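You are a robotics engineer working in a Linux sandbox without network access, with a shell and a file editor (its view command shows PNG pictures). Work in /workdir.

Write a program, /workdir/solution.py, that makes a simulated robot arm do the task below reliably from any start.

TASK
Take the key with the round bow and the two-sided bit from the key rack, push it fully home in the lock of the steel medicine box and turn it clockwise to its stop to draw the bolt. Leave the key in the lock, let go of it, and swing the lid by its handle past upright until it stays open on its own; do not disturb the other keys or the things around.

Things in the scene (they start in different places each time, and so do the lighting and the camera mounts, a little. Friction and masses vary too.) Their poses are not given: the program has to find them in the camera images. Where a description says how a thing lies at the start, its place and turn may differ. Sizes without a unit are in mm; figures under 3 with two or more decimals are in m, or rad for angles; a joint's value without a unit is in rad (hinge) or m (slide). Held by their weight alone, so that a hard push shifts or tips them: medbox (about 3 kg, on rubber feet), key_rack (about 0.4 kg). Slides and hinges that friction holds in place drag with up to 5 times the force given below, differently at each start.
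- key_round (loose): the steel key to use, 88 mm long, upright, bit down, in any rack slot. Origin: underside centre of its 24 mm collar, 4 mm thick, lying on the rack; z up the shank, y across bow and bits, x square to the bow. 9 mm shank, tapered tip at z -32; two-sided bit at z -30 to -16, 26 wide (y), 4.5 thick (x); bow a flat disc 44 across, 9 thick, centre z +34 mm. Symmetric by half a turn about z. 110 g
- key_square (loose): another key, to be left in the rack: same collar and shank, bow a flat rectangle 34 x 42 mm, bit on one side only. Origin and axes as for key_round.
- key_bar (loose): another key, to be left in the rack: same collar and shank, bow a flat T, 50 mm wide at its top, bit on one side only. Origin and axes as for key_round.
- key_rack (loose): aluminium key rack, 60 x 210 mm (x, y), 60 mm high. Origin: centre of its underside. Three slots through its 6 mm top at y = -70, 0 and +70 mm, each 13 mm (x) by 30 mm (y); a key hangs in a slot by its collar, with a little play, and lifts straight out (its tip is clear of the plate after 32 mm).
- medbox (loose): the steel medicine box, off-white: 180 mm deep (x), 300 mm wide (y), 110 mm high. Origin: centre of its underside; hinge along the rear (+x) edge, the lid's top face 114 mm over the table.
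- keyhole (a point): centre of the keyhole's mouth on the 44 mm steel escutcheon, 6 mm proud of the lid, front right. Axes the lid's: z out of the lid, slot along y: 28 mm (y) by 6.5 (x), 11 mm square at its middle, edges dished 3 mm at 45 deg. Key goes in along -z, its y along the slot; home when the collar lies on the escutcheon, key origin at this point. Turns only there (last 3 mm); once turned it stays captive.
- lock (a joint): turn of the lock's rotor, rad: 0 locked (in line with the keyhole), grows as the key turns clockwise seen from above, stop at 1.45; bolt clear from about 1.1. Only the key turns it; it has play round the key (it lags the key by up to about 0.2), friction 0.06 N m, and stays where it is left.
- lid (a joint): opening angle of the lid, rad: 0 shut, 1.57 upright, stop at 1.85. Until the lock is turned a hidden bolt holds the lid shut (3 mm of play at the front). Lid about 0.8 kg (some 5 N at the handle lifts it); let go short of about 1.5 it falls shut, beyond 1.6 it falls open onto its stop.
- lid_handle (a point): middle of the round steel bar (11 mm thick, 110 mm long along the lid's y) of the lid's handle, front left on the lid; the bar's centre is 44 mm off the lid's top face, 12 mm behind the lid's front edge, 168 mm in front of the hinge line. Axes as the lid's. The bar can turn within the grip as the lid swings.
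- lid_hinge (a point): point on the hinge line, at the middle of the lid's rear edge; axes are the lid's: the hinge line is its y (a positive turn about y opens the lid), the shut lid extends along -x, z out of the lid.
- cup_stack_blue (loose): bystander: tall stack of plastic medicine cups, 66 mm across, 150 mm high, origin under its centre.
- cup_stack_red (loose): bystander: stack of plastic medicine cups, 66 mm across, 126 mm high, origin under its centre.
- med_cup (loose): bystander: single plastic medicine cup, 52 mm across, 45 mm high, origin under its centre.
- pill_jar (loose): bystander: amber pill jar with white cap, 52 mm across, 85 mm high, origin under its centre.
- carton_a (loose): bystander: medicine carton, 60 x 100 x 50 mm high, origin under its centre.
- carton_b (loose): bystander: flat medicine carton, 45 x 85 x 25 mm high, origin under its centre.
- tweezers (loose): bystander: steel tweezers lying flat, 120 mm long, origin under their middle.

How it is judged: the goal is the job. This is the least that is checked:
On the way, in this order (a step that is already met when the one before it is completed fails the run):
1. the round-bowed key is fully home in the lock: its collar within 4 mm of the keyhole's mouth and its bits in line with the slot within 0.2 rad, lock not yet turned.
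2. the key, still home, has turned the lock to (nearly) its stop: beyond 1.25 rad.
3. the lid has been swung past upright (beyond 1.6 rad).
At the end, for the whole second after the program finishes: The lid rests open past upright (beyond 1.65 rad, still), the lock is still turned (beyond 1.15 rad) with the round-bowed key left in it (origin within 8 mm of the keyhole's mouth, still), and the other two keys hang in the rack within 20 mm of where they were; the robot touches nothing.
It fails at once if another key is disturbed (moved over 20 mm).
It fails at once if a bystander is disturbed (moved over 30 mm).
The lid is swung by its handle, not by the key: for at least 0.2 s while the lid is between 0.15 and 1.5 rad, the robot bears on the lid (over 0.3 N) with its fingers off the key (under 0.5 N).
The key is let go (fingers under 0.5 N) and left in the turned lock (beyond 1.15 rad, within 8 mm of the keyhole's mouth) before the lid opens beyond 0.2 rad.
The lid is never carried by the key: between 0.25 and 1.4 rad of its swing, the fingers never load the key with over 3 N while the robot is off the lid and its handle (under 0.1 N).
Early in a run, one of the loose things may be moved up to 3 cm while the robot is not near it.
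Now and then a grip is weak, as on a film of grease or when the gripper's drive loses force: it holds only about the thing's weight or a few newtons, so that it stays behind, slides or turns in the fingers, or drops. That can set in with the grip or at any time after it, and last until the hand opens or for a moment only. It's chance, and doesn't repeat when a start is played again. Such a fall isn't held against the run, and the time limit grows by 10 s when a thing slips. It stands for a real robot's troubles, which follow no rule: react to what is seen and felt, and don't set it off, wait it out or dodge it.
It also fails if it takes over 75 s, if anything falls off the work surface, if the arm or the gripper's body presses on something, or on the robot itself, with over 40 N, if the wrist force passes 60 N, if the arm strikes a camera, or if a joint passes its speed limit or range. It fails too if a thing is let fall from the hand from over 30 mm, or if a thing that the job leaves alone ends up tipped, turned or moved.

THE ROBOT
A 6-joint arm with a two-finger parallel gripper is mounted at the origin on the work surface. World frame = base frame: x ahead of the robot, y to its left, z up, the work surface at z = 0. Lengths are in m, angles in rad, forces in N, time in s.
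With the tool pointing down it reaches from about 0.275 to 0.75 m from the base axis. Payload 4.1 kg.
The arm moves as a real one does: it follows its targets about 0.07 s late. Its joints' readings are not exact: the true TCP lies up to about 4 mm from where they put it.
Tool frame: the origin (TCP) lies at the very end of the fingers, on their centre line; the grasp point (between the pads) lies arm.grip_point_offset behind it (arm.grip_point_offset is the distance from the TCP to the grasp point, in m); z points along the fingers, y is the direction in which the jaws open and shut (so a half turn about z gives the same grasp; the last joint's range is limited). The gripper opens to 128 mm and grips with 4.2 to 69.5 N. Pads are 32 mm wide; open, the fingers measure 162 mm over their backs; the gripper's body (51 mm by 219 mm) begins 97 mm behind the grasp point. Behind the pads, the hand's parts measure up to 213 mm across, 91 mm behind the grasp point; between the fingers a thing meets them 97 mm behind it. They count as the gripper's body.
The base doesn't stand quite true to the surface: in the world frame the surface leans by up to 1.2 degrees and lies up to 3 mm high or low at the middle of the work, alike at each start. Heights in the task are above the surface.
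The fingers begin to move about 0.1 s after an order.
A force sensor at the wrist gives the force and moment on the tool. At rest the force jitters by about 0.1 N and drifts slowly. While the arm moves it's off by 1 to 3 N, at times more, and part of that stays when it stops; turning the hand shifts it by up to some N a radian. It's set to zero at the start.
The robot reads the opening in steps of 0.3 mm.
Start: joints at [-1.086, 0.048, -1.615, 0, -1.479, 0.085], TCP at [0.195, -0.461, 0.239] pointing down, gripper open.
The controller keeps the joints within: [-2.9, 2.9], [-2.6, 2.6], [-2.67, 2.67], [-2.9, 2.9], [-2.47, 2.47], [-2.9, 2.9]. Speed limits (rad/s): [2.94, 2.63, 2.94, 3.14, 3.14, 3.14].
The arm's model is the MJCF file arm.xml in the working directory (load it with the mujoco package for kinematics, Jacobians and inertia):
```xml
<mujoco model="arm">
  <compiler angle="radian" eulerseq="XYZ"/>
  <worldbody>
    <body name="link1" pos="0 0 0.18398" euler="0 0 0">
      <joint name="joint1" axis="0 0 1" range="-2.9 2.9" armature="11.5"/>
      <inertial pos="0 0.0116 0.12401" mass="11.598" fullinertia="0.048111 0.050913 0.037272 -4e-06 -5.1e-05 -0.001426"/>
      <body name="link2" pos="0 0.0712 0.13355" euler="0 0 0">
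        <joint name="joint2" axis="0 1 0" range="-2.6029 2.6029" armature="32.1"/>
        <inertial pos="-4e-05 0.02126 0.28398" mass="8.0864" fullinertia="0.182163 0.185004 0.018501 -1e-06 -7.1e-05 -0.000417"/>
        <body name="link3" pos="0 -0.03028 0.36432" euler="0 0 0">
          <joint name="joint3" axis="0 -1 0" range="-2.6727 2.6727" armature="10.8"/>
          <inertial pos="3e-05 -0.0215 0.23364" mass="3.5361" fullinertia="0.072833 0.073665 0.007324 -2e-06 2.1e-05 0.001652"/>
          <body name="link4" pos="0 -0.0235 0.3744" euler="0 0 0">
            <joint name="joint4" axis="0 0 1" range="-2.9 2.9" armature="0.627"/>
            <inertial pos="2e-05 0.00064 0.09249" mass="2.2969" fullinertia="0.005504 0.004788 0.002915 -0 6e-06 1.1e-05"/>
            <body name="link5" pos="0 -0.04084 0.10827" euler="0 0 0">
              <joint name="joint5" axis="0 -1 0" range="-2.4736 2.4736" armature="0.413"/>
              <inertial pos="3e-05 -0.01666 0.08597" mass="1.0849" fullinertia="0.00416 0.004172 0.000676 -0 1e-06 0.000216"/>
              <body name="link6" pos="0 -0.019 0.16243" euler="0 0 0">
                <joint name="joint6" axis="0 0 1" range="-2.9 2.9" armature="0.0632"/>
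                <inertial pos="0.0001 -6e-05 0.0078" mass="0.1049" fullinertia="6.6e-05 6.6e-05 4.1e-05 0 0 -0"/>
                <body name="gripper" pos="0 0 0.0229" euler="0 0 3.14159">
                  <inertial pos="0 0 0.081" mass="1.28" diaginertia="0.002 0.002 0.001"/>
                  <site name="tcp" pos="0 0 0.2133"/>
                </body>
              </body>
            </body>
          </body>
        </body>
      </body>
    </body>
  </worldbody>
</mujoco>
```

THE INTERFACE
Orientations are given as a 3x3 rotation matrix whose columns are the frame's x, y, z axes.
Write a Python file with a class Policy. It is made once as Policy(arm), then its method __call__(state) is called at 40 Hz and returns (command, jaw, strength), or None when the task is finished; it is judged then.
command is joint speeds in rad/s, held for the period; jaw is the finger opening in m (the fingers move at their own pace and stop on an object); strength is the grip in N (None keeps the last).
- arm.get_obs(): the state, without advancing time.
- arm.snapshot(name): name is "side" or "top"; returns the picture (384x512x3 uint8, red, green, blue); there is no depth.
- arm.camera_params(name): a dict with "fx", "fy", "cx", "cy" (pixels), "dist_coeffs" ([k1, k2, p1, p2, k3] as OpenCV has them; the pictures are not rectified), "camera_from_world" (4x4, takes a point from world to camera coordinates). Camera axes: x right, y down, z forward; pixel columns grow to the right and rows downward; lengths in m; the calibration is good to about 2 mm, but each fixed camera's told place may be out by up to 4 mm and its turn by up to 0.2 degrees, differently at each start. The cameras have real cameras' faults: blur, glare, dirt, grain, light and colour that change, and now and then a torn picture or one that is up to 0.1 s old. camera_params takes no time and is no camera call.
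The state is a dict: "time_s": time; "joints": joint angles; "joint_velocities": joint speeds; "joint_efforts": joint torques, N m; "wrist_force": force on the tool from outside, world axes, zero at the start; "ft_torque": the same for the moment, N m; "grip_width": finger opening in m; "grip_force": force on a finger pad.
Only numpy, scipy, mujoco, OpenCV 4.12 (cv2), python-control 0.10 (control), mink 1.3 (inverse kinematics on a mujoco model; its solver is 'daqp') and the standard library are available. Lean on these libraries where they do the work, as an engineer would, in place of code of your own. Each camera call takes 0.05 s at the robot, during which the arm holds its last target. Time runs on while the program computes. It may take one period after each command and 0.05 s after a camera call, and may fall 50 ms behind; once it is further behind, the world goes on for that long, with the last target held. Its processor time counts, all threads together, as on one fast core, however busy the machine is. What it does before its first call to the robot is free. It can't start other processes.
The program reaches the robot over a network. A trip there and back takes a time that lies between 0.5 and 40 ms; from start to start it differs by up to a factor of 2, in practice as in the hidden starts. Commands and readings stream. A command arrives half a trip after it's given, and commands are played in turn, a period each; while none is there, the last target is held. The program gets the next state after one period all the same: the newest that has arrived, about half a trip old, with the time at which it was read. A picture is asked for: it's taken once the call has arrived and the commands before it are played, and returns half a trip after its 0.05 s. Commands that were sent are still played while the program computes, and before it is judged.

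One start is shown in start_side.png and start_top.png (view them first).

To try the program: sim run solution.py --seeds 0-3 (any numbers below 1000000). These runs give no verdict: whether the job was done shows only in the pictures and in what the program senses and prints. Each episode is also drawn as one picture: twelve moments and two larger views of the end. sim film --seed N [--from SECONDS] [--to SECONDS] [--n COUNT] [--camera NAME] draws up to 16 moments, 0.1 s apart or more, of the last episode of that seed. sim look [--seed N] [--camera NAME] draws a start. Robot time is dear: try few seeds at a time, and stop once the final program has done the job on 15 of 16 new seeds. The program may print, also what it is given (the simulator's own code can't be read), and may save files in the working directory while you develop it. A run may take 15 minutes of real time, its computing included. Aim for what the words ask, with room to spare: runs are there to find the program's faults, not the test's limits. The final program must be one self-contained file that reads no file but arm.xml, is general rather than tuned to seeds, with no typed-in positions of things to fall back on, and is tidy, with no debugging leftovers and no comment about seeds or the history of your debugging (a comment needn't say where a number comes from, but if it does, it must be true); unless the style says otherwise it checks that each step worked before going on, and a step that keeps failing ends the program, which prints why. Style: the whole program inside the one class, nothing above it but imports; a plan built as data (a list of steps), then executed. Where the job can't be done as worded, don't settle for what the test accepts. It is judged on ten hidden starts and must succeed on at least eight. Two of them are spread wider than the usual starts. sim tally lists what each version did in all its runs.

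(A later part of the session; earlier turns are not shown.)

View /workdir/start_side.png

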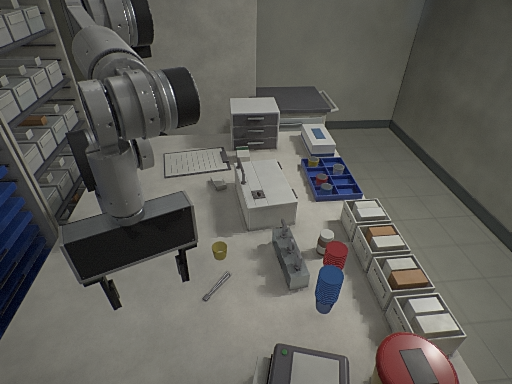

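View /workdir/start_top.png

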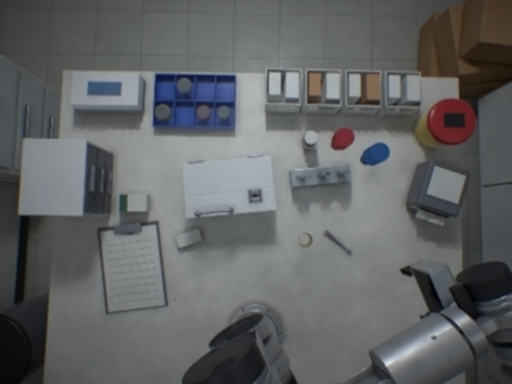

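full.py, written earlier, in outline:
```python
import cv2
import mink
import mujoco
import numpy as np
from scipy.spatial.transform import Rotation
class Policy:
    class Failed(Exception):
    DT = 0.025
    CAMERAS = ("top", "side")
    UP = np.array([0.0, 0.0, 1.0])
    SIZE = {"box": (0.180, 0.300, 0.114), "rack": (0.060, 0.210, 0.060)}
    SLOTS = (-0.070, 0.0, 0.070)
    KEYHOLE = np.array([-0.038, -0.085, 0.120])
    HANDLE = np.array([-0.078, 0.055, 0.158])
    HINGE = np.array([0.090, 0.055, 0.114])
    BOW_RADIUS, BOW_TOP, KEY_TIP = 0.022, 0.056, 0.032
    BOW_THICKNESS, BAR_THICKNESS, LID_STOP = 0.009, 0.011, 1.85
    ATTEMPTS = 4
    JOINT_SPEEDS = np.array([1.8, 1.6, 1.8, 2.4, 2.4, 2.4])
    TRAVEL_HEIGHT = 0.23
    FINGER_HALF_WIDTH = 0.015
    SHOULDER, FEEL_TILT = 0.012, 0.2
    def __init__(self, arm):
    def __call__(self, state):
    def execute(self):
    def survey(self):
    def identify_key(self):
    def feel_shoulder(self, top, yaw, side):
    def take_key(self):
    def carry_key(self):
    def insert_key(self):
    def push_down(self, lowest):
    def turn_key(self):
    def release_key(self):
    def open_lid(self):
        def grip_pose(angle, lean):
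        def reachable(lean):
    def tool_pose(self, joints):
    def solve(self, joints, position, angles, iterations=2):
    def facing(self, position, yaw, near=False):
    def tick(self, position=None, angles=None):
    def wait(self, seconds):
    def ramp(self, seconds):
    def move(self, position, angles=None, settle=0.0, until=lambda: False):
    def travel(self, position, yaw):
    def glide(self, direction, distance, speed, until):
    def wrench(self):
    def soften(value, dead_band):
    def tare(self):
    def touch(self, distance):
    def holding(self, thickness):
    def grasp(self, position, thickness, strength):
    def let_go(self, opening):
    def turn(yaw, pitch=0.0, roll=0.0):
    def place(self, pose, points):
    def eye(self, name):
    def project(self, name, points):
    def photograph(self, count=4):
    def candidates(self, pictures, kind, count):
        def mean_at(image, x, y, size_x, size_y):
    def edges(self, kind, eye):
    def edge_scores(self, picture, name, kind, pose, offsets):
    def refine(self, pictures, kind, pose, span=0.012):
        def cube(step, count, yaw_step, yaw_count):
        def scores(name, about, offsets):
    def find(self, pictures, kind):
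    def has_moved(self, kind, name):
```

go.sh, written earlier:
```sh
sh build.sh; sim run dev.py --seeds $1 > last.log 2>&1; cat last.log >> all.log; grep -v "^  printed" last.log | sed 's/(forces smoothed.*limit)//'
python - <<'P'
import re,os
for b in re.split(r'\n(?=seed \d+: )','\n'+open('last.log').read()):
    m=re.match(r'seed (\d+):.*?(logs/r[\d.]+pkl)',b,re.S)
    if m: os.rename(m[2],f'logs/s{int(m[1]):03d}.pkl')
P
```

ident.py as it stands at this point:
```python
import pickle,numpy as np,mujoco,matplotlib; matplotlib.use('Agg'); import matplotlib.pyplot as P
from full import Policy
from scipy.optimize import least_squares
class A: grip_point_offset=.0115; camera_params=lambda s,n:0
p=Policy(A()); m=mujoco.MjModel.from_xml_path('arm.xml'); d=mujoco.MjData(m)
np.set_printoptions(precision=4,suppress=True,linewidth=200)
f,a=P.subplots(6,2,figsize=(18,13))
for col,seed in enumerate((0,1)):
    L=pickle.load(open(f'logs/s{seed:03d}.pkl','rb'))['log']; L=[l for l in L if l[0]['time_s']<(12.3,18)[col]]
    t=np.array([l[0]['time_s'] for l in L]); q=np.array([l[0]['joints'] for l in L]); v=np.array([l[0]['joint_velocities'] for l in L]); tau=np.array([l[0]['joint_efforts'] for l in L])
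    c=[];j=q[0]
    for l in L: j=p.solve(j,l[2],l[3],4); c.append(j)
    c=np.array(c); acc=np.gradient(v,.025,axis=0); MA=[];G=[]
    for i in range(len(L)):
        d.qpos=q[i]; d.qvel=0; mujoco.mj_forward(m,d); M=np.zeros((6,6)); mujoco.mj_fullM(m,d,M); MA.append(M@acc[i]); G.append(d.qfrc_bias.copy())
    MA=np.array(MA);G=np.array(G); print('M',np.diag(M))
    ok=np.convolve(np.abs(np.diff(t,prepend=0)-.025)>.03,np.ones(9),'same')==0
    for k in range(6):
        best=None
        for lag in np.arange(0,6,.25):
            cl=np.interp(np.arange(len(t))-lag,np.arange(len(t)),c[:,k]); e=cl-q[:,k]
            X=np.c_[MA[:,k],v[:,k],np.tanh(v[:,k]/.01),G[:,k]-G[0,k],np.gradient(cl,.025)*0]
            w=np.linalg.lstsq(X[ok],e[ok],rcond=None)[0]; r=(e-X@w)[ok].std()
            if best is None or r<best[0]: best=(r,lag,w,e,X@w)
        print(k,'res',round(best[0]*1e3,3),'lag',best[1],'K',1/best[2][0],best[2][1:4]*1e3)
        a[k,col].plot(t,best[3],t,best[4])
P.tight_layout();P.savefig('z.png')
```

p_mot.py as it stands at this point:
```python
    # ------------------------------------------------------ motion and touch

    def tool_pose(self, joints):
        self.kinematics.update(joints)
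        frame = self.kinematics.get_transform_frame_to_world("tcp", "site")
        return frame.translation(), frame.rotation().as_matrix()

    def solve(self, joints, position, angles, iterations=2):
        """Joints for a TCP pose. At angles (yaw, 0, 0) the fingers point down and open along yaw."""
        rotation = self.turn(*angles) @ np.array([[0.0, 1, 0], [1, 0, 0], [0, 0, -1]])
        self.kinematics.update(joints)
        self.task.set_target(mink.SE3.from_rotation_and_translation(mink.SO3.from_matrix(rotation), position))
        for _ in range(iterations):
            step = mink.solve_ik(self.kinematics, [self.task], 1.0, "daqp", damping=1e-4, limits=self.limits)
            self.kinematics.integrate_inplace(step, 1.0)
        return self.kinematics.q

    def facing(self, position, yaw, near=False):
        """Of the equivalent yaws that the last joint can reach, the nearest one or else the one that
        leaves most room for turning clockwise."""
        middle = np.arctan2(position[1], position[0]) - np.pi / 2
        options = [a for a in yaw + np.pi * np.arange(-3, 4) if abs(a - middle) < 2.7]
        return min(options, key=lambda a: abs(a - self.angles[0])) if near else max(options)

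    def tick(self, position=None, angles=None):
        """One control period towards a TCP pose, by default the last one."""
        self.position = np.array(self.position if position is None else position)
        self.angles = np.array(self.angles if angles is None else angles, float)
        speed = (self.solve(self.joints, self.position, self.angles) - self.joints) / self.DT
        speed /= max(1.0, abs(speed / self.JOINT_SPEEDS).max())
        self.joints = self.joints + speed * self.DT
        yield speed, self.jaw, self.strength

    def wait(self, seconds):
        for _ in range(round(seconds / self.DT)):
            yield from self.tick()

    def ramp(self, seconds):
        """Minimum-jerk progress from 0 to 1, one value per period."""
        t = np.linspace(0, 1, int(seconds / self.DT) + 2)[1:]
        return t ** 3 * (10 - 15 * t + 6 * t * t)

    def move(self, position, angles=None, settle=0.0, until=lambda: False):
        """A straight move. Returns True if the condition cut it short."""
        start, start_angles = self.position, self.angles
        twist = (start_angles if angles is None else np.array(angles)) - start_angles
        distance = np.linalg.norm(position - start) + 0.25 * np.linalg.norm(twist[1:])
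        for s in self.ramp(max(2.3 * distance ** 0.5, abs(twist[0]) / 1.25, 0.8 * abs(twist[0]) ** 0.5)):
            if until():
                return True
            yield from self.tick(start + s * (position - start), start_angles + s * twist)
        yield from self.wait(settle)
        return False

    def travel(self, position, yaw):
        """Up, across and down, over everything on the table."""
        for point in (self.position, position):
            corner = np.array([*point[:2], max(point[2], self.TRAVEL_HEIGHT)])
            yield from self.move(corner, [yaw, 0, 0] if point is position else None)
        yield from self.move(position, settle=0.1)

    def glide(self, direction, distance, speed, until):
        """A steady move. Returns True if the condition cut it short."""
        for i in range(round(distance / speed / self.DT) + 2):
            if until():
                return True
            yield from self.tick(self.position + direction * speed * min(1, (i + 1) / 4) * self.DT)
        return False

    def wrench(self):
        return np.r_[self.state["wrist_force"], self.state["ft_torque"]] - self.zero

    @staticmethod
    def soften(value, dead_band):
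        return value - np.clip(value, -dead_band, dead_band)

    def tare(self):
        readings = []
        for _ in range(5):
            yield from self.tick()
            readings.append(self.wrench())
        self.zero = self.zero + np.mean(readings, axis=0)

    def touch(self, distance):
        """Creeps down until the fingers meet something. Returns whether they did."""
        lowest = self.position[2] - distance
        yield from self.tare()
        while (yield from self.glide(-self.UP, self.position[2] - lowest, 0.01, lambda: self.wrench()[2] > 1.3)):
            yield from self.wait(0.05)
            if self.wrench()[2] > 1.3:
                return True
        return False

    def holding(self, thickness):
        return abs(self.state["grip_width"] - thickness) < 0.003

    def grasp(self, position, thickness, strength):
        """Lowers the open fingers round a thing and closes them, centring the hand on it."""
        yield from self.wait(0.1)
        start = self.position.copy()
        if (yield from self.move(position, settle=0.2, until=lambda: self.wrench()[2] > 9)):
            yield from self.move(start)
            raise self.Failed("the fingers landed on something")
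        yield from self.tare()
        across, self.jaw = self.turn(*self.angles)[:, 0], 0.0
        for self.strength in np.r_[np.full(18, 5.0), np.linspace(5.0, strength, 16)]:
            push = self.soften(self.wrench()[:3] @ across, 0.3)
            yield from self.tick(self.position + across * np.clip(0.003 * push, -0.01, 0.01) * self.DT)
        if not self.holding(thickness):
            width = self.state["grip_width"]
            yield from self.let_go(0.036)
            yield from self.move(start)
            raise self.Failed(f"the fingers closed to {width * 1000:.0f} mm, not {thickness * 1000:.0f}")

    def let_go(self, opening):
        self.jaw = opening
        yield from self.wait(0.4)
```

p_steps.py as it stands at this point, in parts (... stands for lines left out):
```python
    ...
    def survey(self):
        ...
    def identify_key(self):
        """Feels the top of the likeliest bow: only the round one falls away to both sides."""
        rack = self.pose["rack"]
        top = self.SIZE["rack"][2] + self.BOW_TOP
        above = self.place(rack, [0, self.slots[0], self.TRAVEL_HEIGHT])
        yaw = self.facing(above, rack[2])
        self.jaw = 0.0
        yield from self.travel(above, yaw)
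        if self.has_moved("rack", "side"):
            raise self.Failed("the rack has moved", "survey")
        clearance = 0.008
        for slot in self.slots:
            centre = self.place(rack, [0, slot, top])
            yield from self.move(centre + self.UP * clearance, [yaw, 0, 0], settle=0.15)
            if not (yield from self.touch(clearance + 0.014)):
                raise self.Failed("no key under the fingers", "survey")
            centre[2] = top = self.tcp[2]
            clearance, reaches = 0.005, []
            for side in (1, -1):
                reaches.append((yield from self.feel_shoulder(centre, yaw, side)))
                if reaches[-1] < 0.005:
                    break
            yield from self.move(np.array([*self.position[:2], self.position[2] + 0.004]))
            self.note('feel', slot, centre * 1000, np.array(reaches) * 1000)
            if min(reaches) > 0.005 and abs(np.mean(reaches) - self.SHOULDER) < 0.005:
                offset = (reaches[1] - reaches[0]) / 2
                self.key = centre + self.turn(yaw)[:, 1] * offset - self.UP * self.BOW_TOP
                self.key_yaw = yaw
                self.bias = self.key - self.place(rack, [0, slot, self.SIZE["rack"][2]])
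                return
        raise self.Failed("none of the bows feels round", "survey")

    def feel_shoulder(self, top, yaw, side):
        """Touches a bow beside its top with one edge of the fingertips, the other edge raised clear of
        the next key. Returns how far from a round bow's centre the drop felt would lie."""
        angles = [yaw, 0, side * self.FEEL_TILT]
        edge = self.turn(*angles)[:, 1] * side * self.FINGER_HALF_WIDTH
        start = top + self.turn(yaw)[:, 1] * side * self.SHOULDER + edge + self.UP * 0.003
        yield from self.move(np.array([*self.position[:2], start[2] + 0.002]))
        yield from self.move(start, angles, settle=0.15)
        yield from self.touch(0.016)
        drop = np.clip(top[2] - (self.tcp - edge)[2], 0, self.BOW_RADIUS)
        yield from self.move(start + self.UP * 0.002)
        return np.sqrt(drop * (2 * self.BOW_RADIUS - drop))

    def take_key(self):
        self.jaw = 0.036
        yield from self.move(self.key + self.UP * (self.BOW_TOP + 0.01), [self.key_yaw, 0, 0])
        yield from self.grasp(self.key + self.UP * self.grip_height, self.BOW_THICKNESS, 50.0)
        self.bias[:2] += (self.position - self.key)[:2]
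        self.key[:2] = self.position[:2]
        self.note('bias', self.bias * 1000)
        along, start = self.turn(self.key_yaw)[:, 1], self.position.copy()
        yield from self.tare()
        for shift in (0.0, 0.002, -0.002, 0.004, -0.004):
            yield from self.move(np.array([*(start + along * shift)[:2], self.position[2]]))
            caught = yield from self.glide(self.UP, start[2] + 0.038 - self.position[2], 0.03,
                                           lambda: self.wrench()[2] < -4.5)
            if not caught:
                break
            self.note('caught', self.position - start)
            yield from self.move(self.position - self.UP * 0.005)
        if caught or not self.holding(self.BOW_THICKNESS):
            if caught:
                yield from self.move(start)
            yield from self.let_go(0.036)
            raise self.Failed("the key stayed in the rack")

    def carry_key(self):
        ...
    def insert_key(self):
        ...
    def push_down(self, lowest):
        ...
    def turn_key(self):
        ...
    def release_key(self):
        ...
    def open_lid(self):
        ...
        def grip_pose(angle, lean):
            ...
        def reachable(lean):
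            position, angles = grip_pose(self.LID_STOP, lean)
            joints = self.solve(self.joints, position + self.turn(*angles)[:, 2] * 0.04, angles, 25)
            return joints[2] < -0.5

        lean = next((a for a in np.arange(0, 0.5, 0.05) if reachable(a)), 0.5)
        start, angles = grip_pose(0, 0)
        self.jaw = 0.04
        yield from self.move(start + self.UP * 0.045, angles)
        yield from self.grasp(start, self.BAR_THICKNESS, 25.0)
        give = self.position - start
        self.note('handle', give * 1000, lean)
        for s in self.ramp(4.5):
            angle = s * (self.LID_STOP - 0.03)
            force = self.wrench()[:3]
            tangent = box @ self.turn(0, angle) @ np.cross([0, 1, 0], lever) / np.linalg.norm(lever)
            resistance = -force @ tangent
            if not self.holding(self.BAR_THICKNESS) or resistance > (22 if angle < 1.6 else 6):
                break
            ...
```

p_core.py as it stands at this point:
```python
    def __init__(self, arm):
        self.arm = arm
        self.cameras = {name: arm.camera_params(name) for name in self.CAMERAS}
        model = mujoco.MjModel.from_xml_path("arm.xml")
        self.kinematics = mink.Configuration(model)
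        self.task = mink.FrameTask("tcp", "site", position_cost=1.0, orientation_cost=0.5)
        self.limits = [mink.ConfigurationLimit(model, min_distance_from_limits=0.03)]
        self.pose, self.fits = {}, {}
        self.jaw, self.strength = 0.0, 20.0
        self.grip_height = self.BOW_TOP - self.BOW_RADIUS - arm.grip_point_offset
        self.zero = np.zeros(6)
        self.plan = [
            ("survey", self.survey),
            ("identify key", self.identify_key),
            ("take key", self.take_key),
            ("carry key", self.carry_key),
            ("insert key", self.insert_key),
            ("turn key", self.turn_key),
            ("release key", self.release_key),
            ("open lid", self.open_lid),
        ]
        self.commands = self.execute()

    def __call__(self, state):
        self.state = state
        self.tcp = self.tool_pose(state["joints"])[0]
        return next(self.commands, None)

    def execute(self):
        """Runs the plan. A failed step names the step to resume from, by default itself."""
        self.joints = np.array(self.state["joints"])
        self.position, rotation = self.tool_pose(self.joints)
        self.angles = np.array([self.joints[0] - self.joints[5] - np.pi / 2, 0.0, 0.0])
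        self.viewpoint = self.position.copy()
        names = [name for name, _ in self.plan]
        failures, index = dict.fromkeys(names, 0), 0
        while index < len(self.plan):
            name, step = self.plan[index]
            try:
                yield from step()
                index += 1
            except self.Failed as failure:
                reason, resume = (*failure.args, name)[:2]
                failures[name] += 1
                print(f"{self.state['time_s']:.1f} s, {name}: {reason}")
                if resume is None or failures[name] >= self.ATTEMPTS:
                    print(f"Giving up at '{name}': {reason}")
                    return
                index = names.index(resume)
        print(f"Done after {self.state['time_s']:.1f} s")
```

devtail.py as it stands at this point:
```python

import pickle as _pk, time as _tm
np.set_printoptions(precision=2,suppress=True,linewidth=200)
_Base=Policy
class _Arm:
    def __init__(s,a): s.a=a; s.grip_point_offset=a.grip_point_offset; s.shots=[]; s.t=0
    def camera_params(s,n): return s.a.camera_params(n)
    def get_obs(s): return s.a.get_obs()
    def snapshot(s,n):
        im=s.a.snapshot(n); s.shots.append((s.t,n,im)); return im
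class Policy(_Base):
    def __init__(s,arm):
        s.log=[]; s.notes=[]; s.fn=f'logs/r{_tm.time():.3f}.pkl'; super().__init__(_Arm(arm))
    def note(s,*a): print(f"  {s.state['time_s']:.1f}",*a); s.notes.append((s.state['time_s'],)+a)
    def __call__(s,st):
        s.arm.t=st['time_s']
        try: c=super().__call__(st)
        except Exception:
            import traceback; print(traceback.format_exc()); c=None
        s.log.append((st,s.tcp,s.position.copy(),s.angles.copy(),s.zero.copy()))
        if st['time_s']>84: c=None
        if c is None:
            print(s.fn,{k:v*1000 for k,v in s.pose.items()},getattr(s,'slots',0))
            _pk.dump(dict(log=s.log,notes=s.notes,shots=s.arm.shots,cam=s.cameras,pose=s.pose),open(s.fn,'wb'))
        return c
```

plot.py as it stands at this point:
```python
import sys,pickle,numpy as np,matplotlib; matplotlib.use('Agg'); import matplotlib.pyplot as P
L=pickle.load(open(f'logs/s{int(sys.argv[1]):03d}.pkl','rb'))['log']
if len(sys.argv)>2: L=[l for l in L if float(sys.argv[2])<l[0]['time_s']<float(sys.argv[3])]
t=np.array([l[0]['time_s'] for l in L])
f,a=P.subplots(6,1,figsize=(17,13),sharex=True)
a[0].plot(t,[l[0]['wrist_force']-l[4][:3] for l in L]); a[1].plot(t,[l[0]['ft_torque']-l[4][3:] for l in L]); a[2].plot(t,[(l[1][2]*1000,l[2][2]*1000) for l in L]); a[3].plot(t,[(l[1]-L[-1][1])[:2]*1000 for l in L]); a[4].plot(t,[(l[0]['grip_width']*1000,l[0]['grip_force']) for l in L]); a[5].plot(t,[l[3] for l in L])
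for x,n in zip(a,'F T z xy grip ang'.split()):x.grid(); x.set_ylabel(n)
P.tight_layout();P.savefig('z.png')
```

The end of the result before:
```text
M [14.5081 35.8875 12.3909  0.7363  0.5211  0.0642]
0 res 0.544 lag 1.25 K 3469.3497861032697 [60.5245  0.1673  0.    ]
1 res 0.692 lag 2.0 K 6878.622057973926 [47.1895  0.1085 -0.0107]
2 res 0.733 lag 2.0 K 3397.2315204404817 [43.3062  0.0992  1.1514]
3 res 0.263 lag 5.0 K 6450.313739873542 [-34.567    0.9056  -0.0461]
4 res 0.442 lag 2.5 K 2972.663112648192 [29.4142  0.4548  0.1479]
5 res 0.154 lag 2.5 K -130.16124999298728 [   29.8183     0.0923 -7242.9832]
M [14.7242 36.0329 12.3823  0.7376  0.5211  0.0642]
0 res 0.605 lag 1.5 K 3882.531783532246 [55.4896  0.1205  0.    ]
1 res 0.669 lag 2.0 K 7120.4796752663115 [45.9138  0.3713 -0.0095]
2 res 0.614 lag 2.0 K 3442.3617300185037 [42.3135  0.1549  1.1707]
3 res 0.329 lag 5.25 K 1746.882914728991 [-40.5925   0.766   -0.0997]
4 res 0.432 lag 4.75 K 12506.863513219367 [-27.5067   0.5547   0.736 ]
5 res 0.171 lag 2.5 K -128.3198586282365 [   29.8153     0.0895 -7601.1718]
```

```bash
cd /workdir; cat > ident2.py <<'E'
import pickle,numpy as np,matplotlib; matplotlib.use('Agg'); import matplotlib.pyplot as P
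from full import Policy
from scipy.optimize import least_squares
from scipy import signal
class A: grip_point_offset=.0115; camera_params=lambda s,n:0
p=Policy(A())
np.set_printoptions(precision=4,suppress=True,linewidth=200)
f,a=P.subplots(6,2,figsize=(18,13))
for col,seed in enumerate((0,1)):
    L=pickle.load(open(f'logs/s{seed:03d}.pkl','rb'))['log']; L=[l for l in L if l[0]['time_s']<(12.3,18)[col]]
    t=np.array([l[0]['time_s'] for l in L]); q=np.array([l[0]['joints'] for l in L])
    c=[];j=q[0]
    for l in L: j=p.solve(j,l[2],l[3],4); c.append(j)
    c=np.array(c); T=np.arange(0,t[-1],.005); tc=np.r_[t[1:],t[-1]+.025]
    for k in range(6):
        def sim(x):
            u=np.interp(T-x[0],tc,c[:,k]-q[0,k]); b,aa=signal.bilinear([x[4],1],np.polymul([abs(x[1])+1e-4,1],[1/x[2]**2,2*x[3]/x[2],1]),200)
            return np.interp(t,T,signal.lfilter(b,aa,u))+q[0,k]+x[5]
        ok=t>4.2-0*t
        r=least_squares(lambda x:(sim(x)-q[:,k])[ok]*1e3,[.02,.05,12,.4,.03,0],x_scale=[.01,.01,1,.1,.01,.001],loss='soft_l1',f_scale=.1)
        print(k,r.x,r.fun.std()); a[k,col].plot(t,(q[:,k]-sim(r.x)+r.x[5])*1e3); a[k,col].set_ylim(-4,4); a[k,col].grid()
P.tight_layout();P.savefig('z.png')
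E
python ident2.py
```

View /workdir/z.png

```text
0 [ 0.0524 -0.     18.5502  0.5509  0.0408  0.    ] 0.4316810427884915
1 [ 0.0009  0.5934 12.1507  0.3891  0.5814 -0.0002] 0.7102545422293487
2 [ 0.0026  0.3638 14.4947  0.4149  0.3527  0.001 ] 0.6187176936351497
3 [ 0.0479 -0.     24.8157  1.528   0.103  -0.0001] 0.2864228754483589
4 [ 0.0433  0.0013 23.3659  1.3895  0.0945  0.0001] 0.3684418235043588
5 [ 0.0233  0.0009 20.0818  1.0168  0.0581  0.    ] 0.15056295915353574
0 [ 0.0479  0.     18.0714  0.5448  0.0381 -0.0001] 0.6030221569818712
1 [ 0.0447  0.0026 13.8842  0.4832  0.0432 -0.0002] 0.7246519338486616
2 [ 0.0072  0.3564 15.2305  0.4206  0.3471  0.001 ] 0.5629479491396775
3 [ 0.045   0.     23.1215  1.4061  0.0989 -0.0001] 0.3597559747644586
4 [ 0.055   0.     38.383   2.0619  0.0925  0.0001] 0.4517274848135485
5 [ 0.0235  0.     22.0737  1.0002  0.0469 -0.    ] 0.1691331648678511
```

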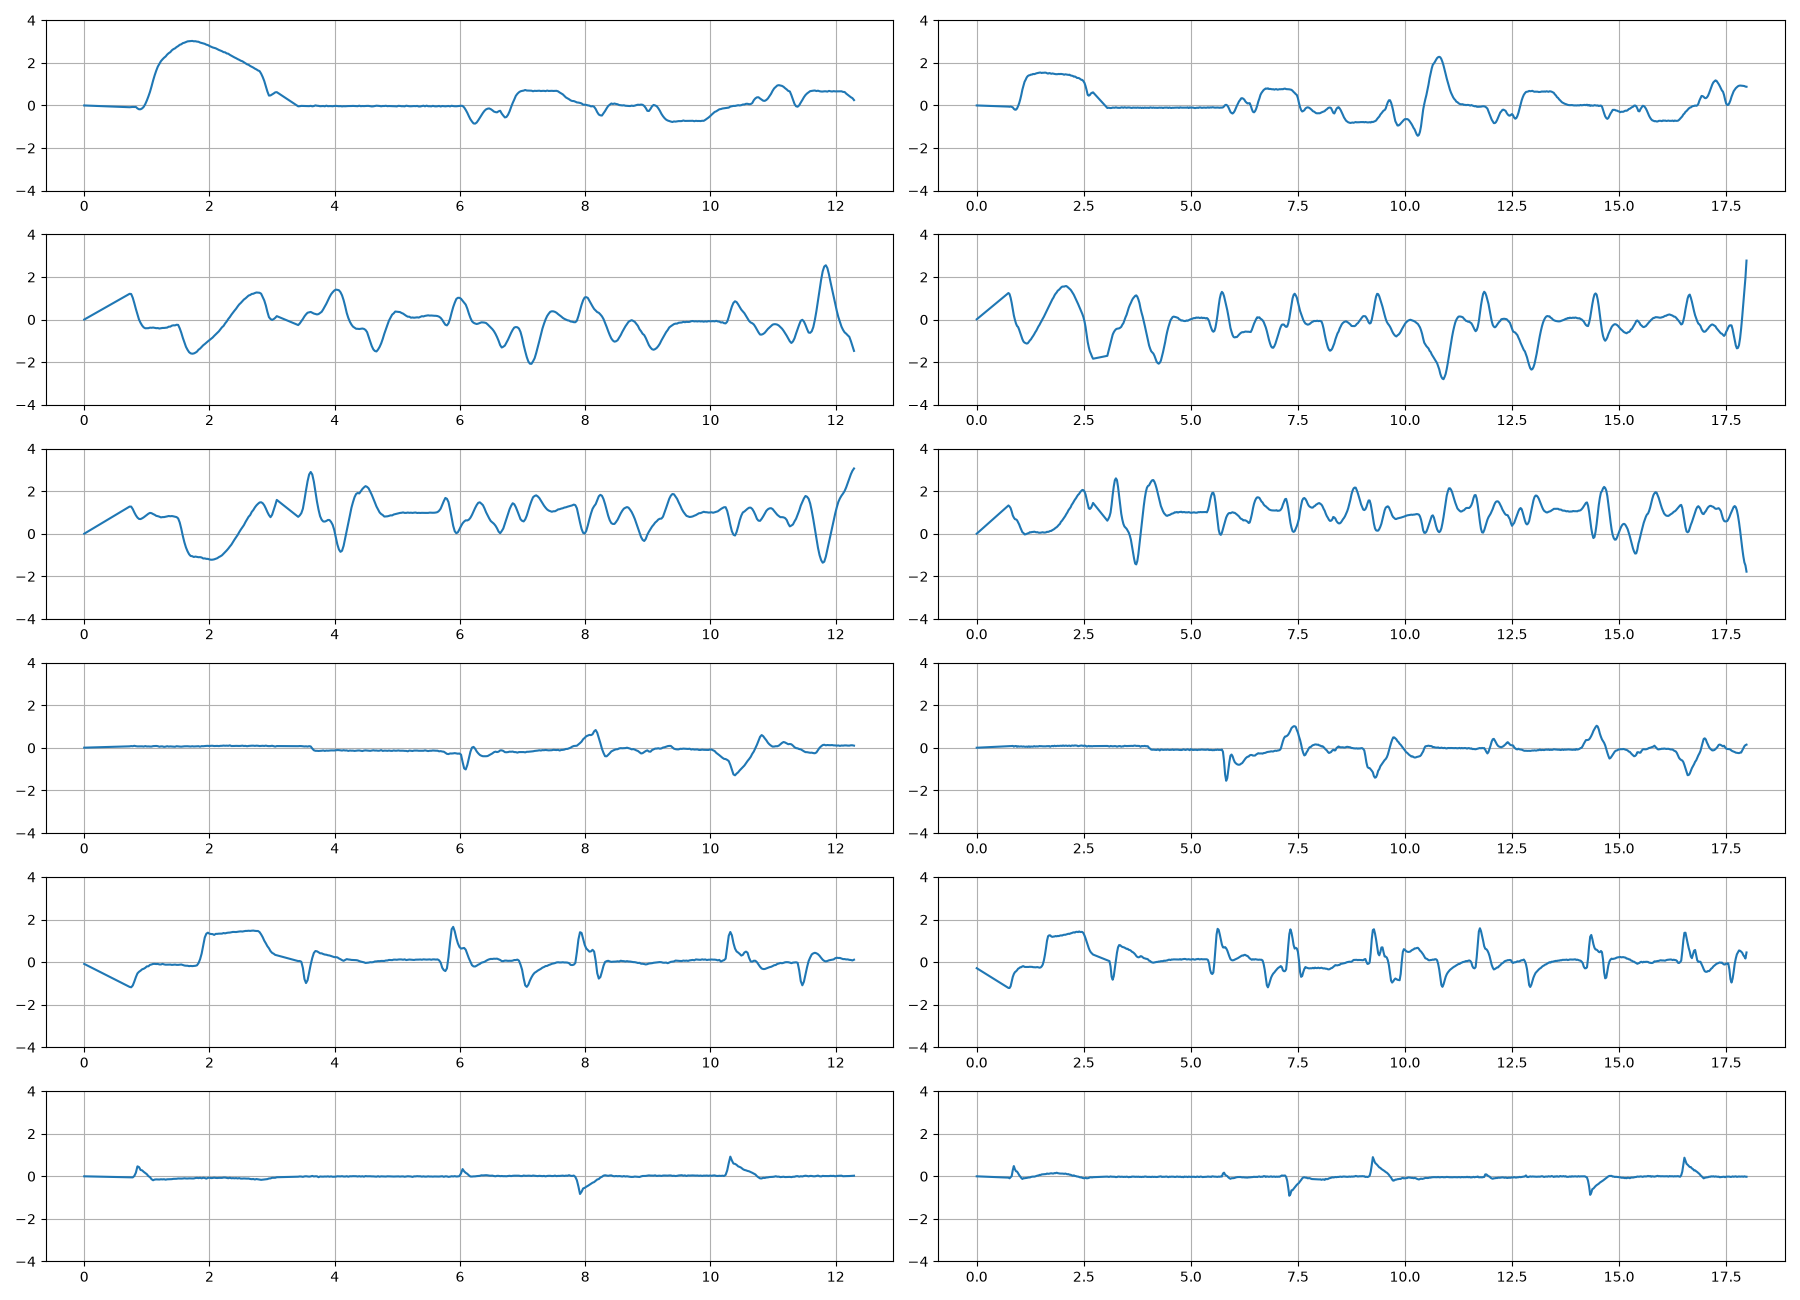

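```bash
cd /workdir; python - <<'E'
import pickle,numpy as np
from scipy import signal
from scipy.spatial.transform import Rotation as Ro
np.set_printoptions(precision=2,suppress=True,linewidth=200)
for T in(.3,.45,.6,.9):
  for a in(0,.004,.006,.008):
    t=np.arange(0,3,.005); x=np.clip(t/T,0,1); s=x**3*(10-15*x+6*x*x)+a*60*x*(1-x)*(1-2*x)/T**2; o=[]
    for num,den in(([.58,1],np.polymul([.593,1],[1/12.15**2,2*.39/12.15,1])),([.353,1],np.polymul([.364,1],[1/14.5**2,2*.415/14.5,1])),([.04,1],[1/18.3**2,1.1/18.3,1])):
        y=signal.lsim((num,den),s,t)[1]; o+=[y.max()-1,abs(y[t>T+.15]-1).max()]
    print(T,a,np.array(o)*100)
for seed in(0,1):
    L=pickle.load(open(f'logs/s{seed:03d}.pkl','rb'))['log']
    idx=[0]+[i for i in range(1,len(L)) if (L[i][4]!=L[i-1][4]).any() and L[i][0]['time_s']<(12.3,18)[seed]]
    R=[Ro.from_euler('ZYX',L[i][3]).as_matrix() for i in idx]; Z=np.array([L[i][4] for i in idx])
    A=np.vstack([r-R[0] for r in R])
    for k in(0,3):
        b=np.linalg.lstsq(A,Z[:,k:k+3].ravel(),rcond=None)[0]; print(b,(Z[:,k:k+3].ravel()-A@b))
    print(np.c_[[L[i][3] for i in idx],Z])
E
```

```text
0.3 0 [18.82 18.82 14.67 12.44 10.77  1.72]
0.3 0.004 [9.97 9.97 6.8  6.8  6.42 5.45]
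0.3 0.006 [8.49 8.49 7.07 7.07 7.65 7.31]
0.3 0.008 [8.66 8.66 8.54 8.54 9.28 9.18]
0.45 0 [13.55 10.37  9.06  3.46  5.97  0.75]
0.45 0.004 [7.04 7.03 4.02 3.87 3.56 1.88]
0.45 0.006 [5.96 5.96 4.23 4.23 4.24 2.91]
0.45 0.008 [6.1  6.1  5.2  5.2  5.15 3.94]
0.6 0 [8.43 3.64 4.59 2.2  3.17 0.4 ]
0.6 0.004 [4.21 3.55 1.82 1.37 1.89 0.74]
0.6 0.006 [3.53 3.51 1.97 1.93 2.25 1.24]
0.6 0.008 [3.64 3.64 2.54 2.54 2.73 1.73]
0.9 0 [2.36 1.65 0.97 1.06 1.15 0.15]
0.9 0.004 [0.9  1.18 0.13 0.73 0.69 0.2 ]
0.9 0.006 [0.69 1.08 0.22 0.7  0.82 0.36]
0.9 0.008 [0.76 1.05 0.42 0.72 0.99 0.52]
[-4.36 -6.57 -1.15] [ 0.    0.    0.   -0.13  0.04 -0.01 -0.11 -0.01 -0.03 -0.01  0.    0.13  0.25 -0.01  0.28]
[-0.23  0.15 -0.03] [ 0.    0.    0.   -0.01 -0.    0.14 -0.23 -0.01  0.15  0.24  0.03  0.13 -0.   -0.01  0.14]
[[ -2.74   0.     0.     0.     0.     0.     0.     0.     0.  ]
 [  0.02   0.     0.    -5.83 -14.36  -0.01  -0.5    0.19   0.14]
 [  0.02   0.     0.2   -5.82 -14.05  -1.31  -0.72   0.18   0.18]
 [  0.02   0.    -0.2   -5.71 -14.49   1.45  -0.26   0.21   0.1 ]
 [  0.02   0.     0.    -5.45 -14.41   0.28  -0.5    0.18   0.14]]
[-1.27  5.23  3.38] [ 0.    0.    0.   -0.21 -0.01  0.01  0.08 -0.09 -0.03  0.04  0.08  0.06  0.23  0.09 -0.11 -0.1   0.01  0.42 -0.05 -0.14 -0.11]
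[0.03 0.01 0.03] [ 0.    0.    0.   -0.01 -0.01  0.14 -0.24  0.1   0.13  0.23 -0.09  0.13  0.02 -0.01  0.13 -0.23  0.1   0.14  0.23 -0.1   0.13]
[[-2.74  0.    0.    0.    0.    0.    0.    0.    0.  ]
 [-0.45  0.    0.   -2.27  9.58  0.01  0.04  0.    0.14]
 [-0.45  0.    0.2  -2.32  8.8   0.94 -0.19  0.11  0.13]
 [-0.45  0.   -0.2  -1.78 10.18 -1.05  0.28 -0.08  0.13]
 [-0.45  0.    0.   -1.83  9.68 -0.11  0.07  0.    0.13]
 [-0.45  0.    0.2  -2.5   8.9   1.39 -0.19  0.11  0.14]
 [-0.45  0.   -0.2  -1.86  9.96 -1.22  0.28 -0.08  0.13]]
```

```bash
cd /workdir; cat > ed.py <<'E'
def rep(f,*pairs):
    s=open(f).read()
    for a,b in zip(pairs[::2],pairs[1::2]):
        assert s.count(a)==1,(f,s.count(a),a)
        s=s.replace(a,b)
    open(f,'w').write(s)
E
python - <<'E'
from ed import rep
rep('p_mot.py','''        """Minimum-jerk progress from 0 to 1, one value per period."""
        t = np.linspace(0, 1, int(seconds / self.DT) + 2)[1:]
        return t ** 3 * (10 - 15 * t + 6 * t * t)
''','''        """Minimum-jerk progress from 0 to 1 per period, led by its acceleration so the arm does not ring."""
        t = np.linspace(0, 1, int(seconds / self.DT) + 2)[1:]
        acceleration = 60 * t * (1 - t) * (1 - 2 * t) / max(seconds, 0.35) ** 2
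        return t ** 3 * (10 - 15 * t + 6 * t * t) + 0.0045 * acceleration
''','max(2.3 * distance ** 0.5, abs(twist[0]) / 1.25, 0.8 * abs(twist[0]) ** 0.5)','max(1.6 * distance ** 0.27, distance / 0.3,\n                               abs(twist[0]) / 1.25, 0.8 * abs(twist[0]) ** 0.5)',
'''        return np.r_[self.state["wrist_force"], self.state["ft_torque"]] - self.zero
''','''        """Force and moment since the last tare, less the sensor's offset, which turns with the hand."""
        force = self.state["wrist_force"] - self.turn(*self.angles) @ self.offset
        return np.r_[force, self.state["ft_torque"]] - self.zero
''','''        readings = []
        for _ in range(5):
            yield from self.tick()
            readings.append(self.wrench())
        self.zero = self.zero + np.mean(readings, axis=0)
''','''        """Zeroes the wrench, the hand being free, and refits the sensor's offset to all tares so far."""
        readings = []
        for _ in range(5):
            yield from self.tick()
            readings.append(np.r_[self.state["wrist_force"], self.state["ft_torque"]])
        rotation, reading = self.turn(*self.angles), np.mean(readings, axis=0)
        self.tares.append((rotation, reading[:3]))
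        turns, forces = (np.array(column) - np.mean(column, axis=0) for column in zip(*self.tares))
        self.offset = np.linalg.lstsq(np.vstack([*turns, 0.05 * np.eye(3)]), np.r_[forces.ravel(), 0, 0, 0])[0]
        self.zero = reading - np.r_[rotation @ self.offset, 0, 0, 0]
''','''        across, self.jaw = self.turn(*self.angles)[:, 0], 0.0
''','''        across, self.jaw = self.turn(*self.angles)[:, 0], 0.0
''','''            push = self.soften(self.wrench()[:3] @ across, 0.3)
            yield from self.tick(self.position + across * np.clip(0.003 * push, -0.01, 0.01) * self.DT)
''','''            force = self.wrench()[:3]
            velocity = across * np.clip(0.003 * self.soften(force @ across, 0.3), -0.01, 0.01)
            velocity[2] += 0.0004 * self.soften(force[2], 1.0)
            yield from self.tick(self.position + velocity * self.DT)
''','''        yield from self.wait(0.1)
        start =''','''        yield from self.tare()
        start =''','settle=0.2, until=lambda: self.wrench()[2] > 9','settle=0.25, until=lambda: self.wrench()[2] > 6')
rep('p_core.py','self.zero = np.zeros(6)','self.zero, self.offset, self.tares = np.zeros(6), np.zeros(3), []',
'        names = [name','        self.tares.append((self.turn(*self.angles), np.array(self.state["wrist_force"])))\n        names = [name')
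rep('p_steps.py','''        along, start = self.turn(self.key_yaw)[:, 1], self.position.copy()
        yield from self.tare()
''','''        along, start = self.turn(self.key_yaw)[:, 1], self.position.copy()
''',"self.move(self.position - self.UP * 0.005)","self.move(np.array([*self.position[:2], max(start[2], self.position[2] - 0.005)]))",
"self.note('caught', self.position - start)","self.note('caught', 1000*(self.position - start),self.wrench())",
"top[2] - (self.tcp - edge)[2], 0","top[2] - (self.tcp - edge)[2] - 0.0005, 0",
"""        yield from self.move(np.array([*self.position[:2], start[2] + 0.002]))
""","""        yield from self.move(np.array([*self.position[:2], max(self.position[2], top[2] + 0.003)]))
""",
"yield from self.move(start + self.UP * 0.002)","yield from self.move(start + self.UP * 0.001)",
"""            yield from self.move(np.array([*self.position[:2], self.position[2] + 0.004]))
""","",
"reaches[-1] < 0.005","reaches[-1] < 0.004","min(reaches) > 0.005","min(reaches) > 0.004")
rep('devtail.py','s.zero.copy()))','s.zero.copy(),s.wrench()))')
rep('plot.py',"l[0]['wrist_force']-l[4][:3]","l[5][:3]")
E
sh go.sh 0-1
```

```text
seed 0: ran (54.88 s, 0.34 s of it while the program computed)
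  peaks : {'wrist_N': 18.45, 'joint_speed': 0.58}
      3.0 moved? rack 0.74 0.74 [0. 0. 0.]
      11.3 feel 0.07 [ 624.82 -185.15  112.96] [12.27 12.28]
      14.1 bias [-0.05  0.   -3.04]
      16.4 moved? box 0.6 0.43 [  3.  -9. -20.]
      24.4 spot (0, 0) [0.65 0.17 5.19] 0.0 [-1.17 -0.29  8.78 -0.07  0.35  0.01]
      26.4 spot (0, 6) [0.38 6.35 5.37] 0.0 [-0.98  0.07  8.68  0.08  0.31  0.01]
      28.4 spot (0, -6) [ 0.44 -5.89  4.98] 0.0 [-0.92 -0.47  9.   -0.1   0.21 -0.  ]
      30.4 spot (7, 0) [7.5  0.28 5.38] 0.0 [-1.24 -0.52  8.44 -0.1   0.42  0.01]
      32.6 spot (-7, 0) [-6.41  0.39  2.93] 2.0708096454907787e-05 [-1.16 -0.14  9.73  0.05  0.27  0.02]
      34.8 spot (7, 6) [7.37 6.04 5.42] 0.0 [ 0.1   0.86  8.33  0.24 -0.07  0.  ]
      39.2 spot (-7, -6) [ -6.62  -5.77 -26.52] 0.0 [-0.11 -0.81  8.97 -0.23  0.02 -0.01]
      42.0 turned 1.6101116850241217 [-0.81  2.04  1.91  0.99  0.25  0.6 ] 0.008996
      46.7 handle [-1.4   0.3  -0.41] 0.15000000000000002
      51.2 lid 1.82 [0.3  5.1  3.67] [-1.62 -0.38 -2.08  0.09  0.83  0.22] 0.01038
    Done after 53.6 s
    logs/r1799215410.372.pkl {'box': array([ 585.67,  134.53, -211.  ]), 'rack': array([ 626.15, -255.14,   19.  ])} [0.07, 0.0, -0.07]
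seed 1: ran (54.42 s, 0.57 s of it while the program computed)
  peaks : {'wrist_N': 17.46, 'joint_speed': 0.57}
      2.9 moved? rack 0.76 0.79 [0. 0. 0.]
      8.2 feel 0.07 [ 554.74 -327.13  112.02] [0.35]
      16.2 feel -0.07 [ 493.47 -453.01  109.98] [17.81  7.68]
      19.1 bias [-2.22 -4.55 -6.02]
      19.6 caught [ 0.    0.   12.37] [ 0.31  0.77 -4.79  0.24 -0.09  0.01]
      22.2 moved? box 0.62 0.41 [  9.  -10.5 -40. ]
      28.5 spot (0, 0) [-0.03 -0.14  2.09] 0.0 [-1.05 -0.54  8.68 -0.08  0.33 -0.  ]
      30.4 spot (0, 6) [0.59 6.1  3.74] 0.0 [-1.66  0.86  8.87  0.2   0.46  0.01]
      32.4 spot (0, -6) [ 0.54 -6.09  2.89] 0.0 [-1.25 -0.12  9.91 -0.04  0.3   0.  ]
      34.4 spot (7, 0) [7.61 0.14 4.13] 0.0 [-1.42  0.48  8.27  0.17  0.45  0.  ]
      38.8 spot (-7, 0) [ -5.35  -0.66 -27.73] 0.0002010584503442936 [ 0.3   0.06  8.59  0.01 -0.01 -0.  ]
      41.6 turned 1.6101116850241217 [ 1.14 -1.48  5.05 -0.4  -0.34  0.6 ] 0.008996
      46.2 handle [ 0.53  0.09 -0.3 ] 0.0
      50.8 lid 1.82 [0.5  2.49 5.7 ] [-0.85  0.68 -0.68  0.25  0.45  0.2 ] 0.01038
    Done after 53.1 s
    logs/r1799215410.171.pkl {'box': array([546.45,  69.91, 168.  ]), 'rack': array([ 524.11, -390.07, -453.  ])} [0.07, -0.07, 0.0]
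seed 0 drawn, picture: /workdir/pics/film_31_0.png
seed 1 drawn, picture: /workdir/pics/film_31_1.png
2 run
```

View /workdir/pics/film_31_0.png

```bash
cd /workdir; python plot.py 1 16 54
```

View /workdir/z.png

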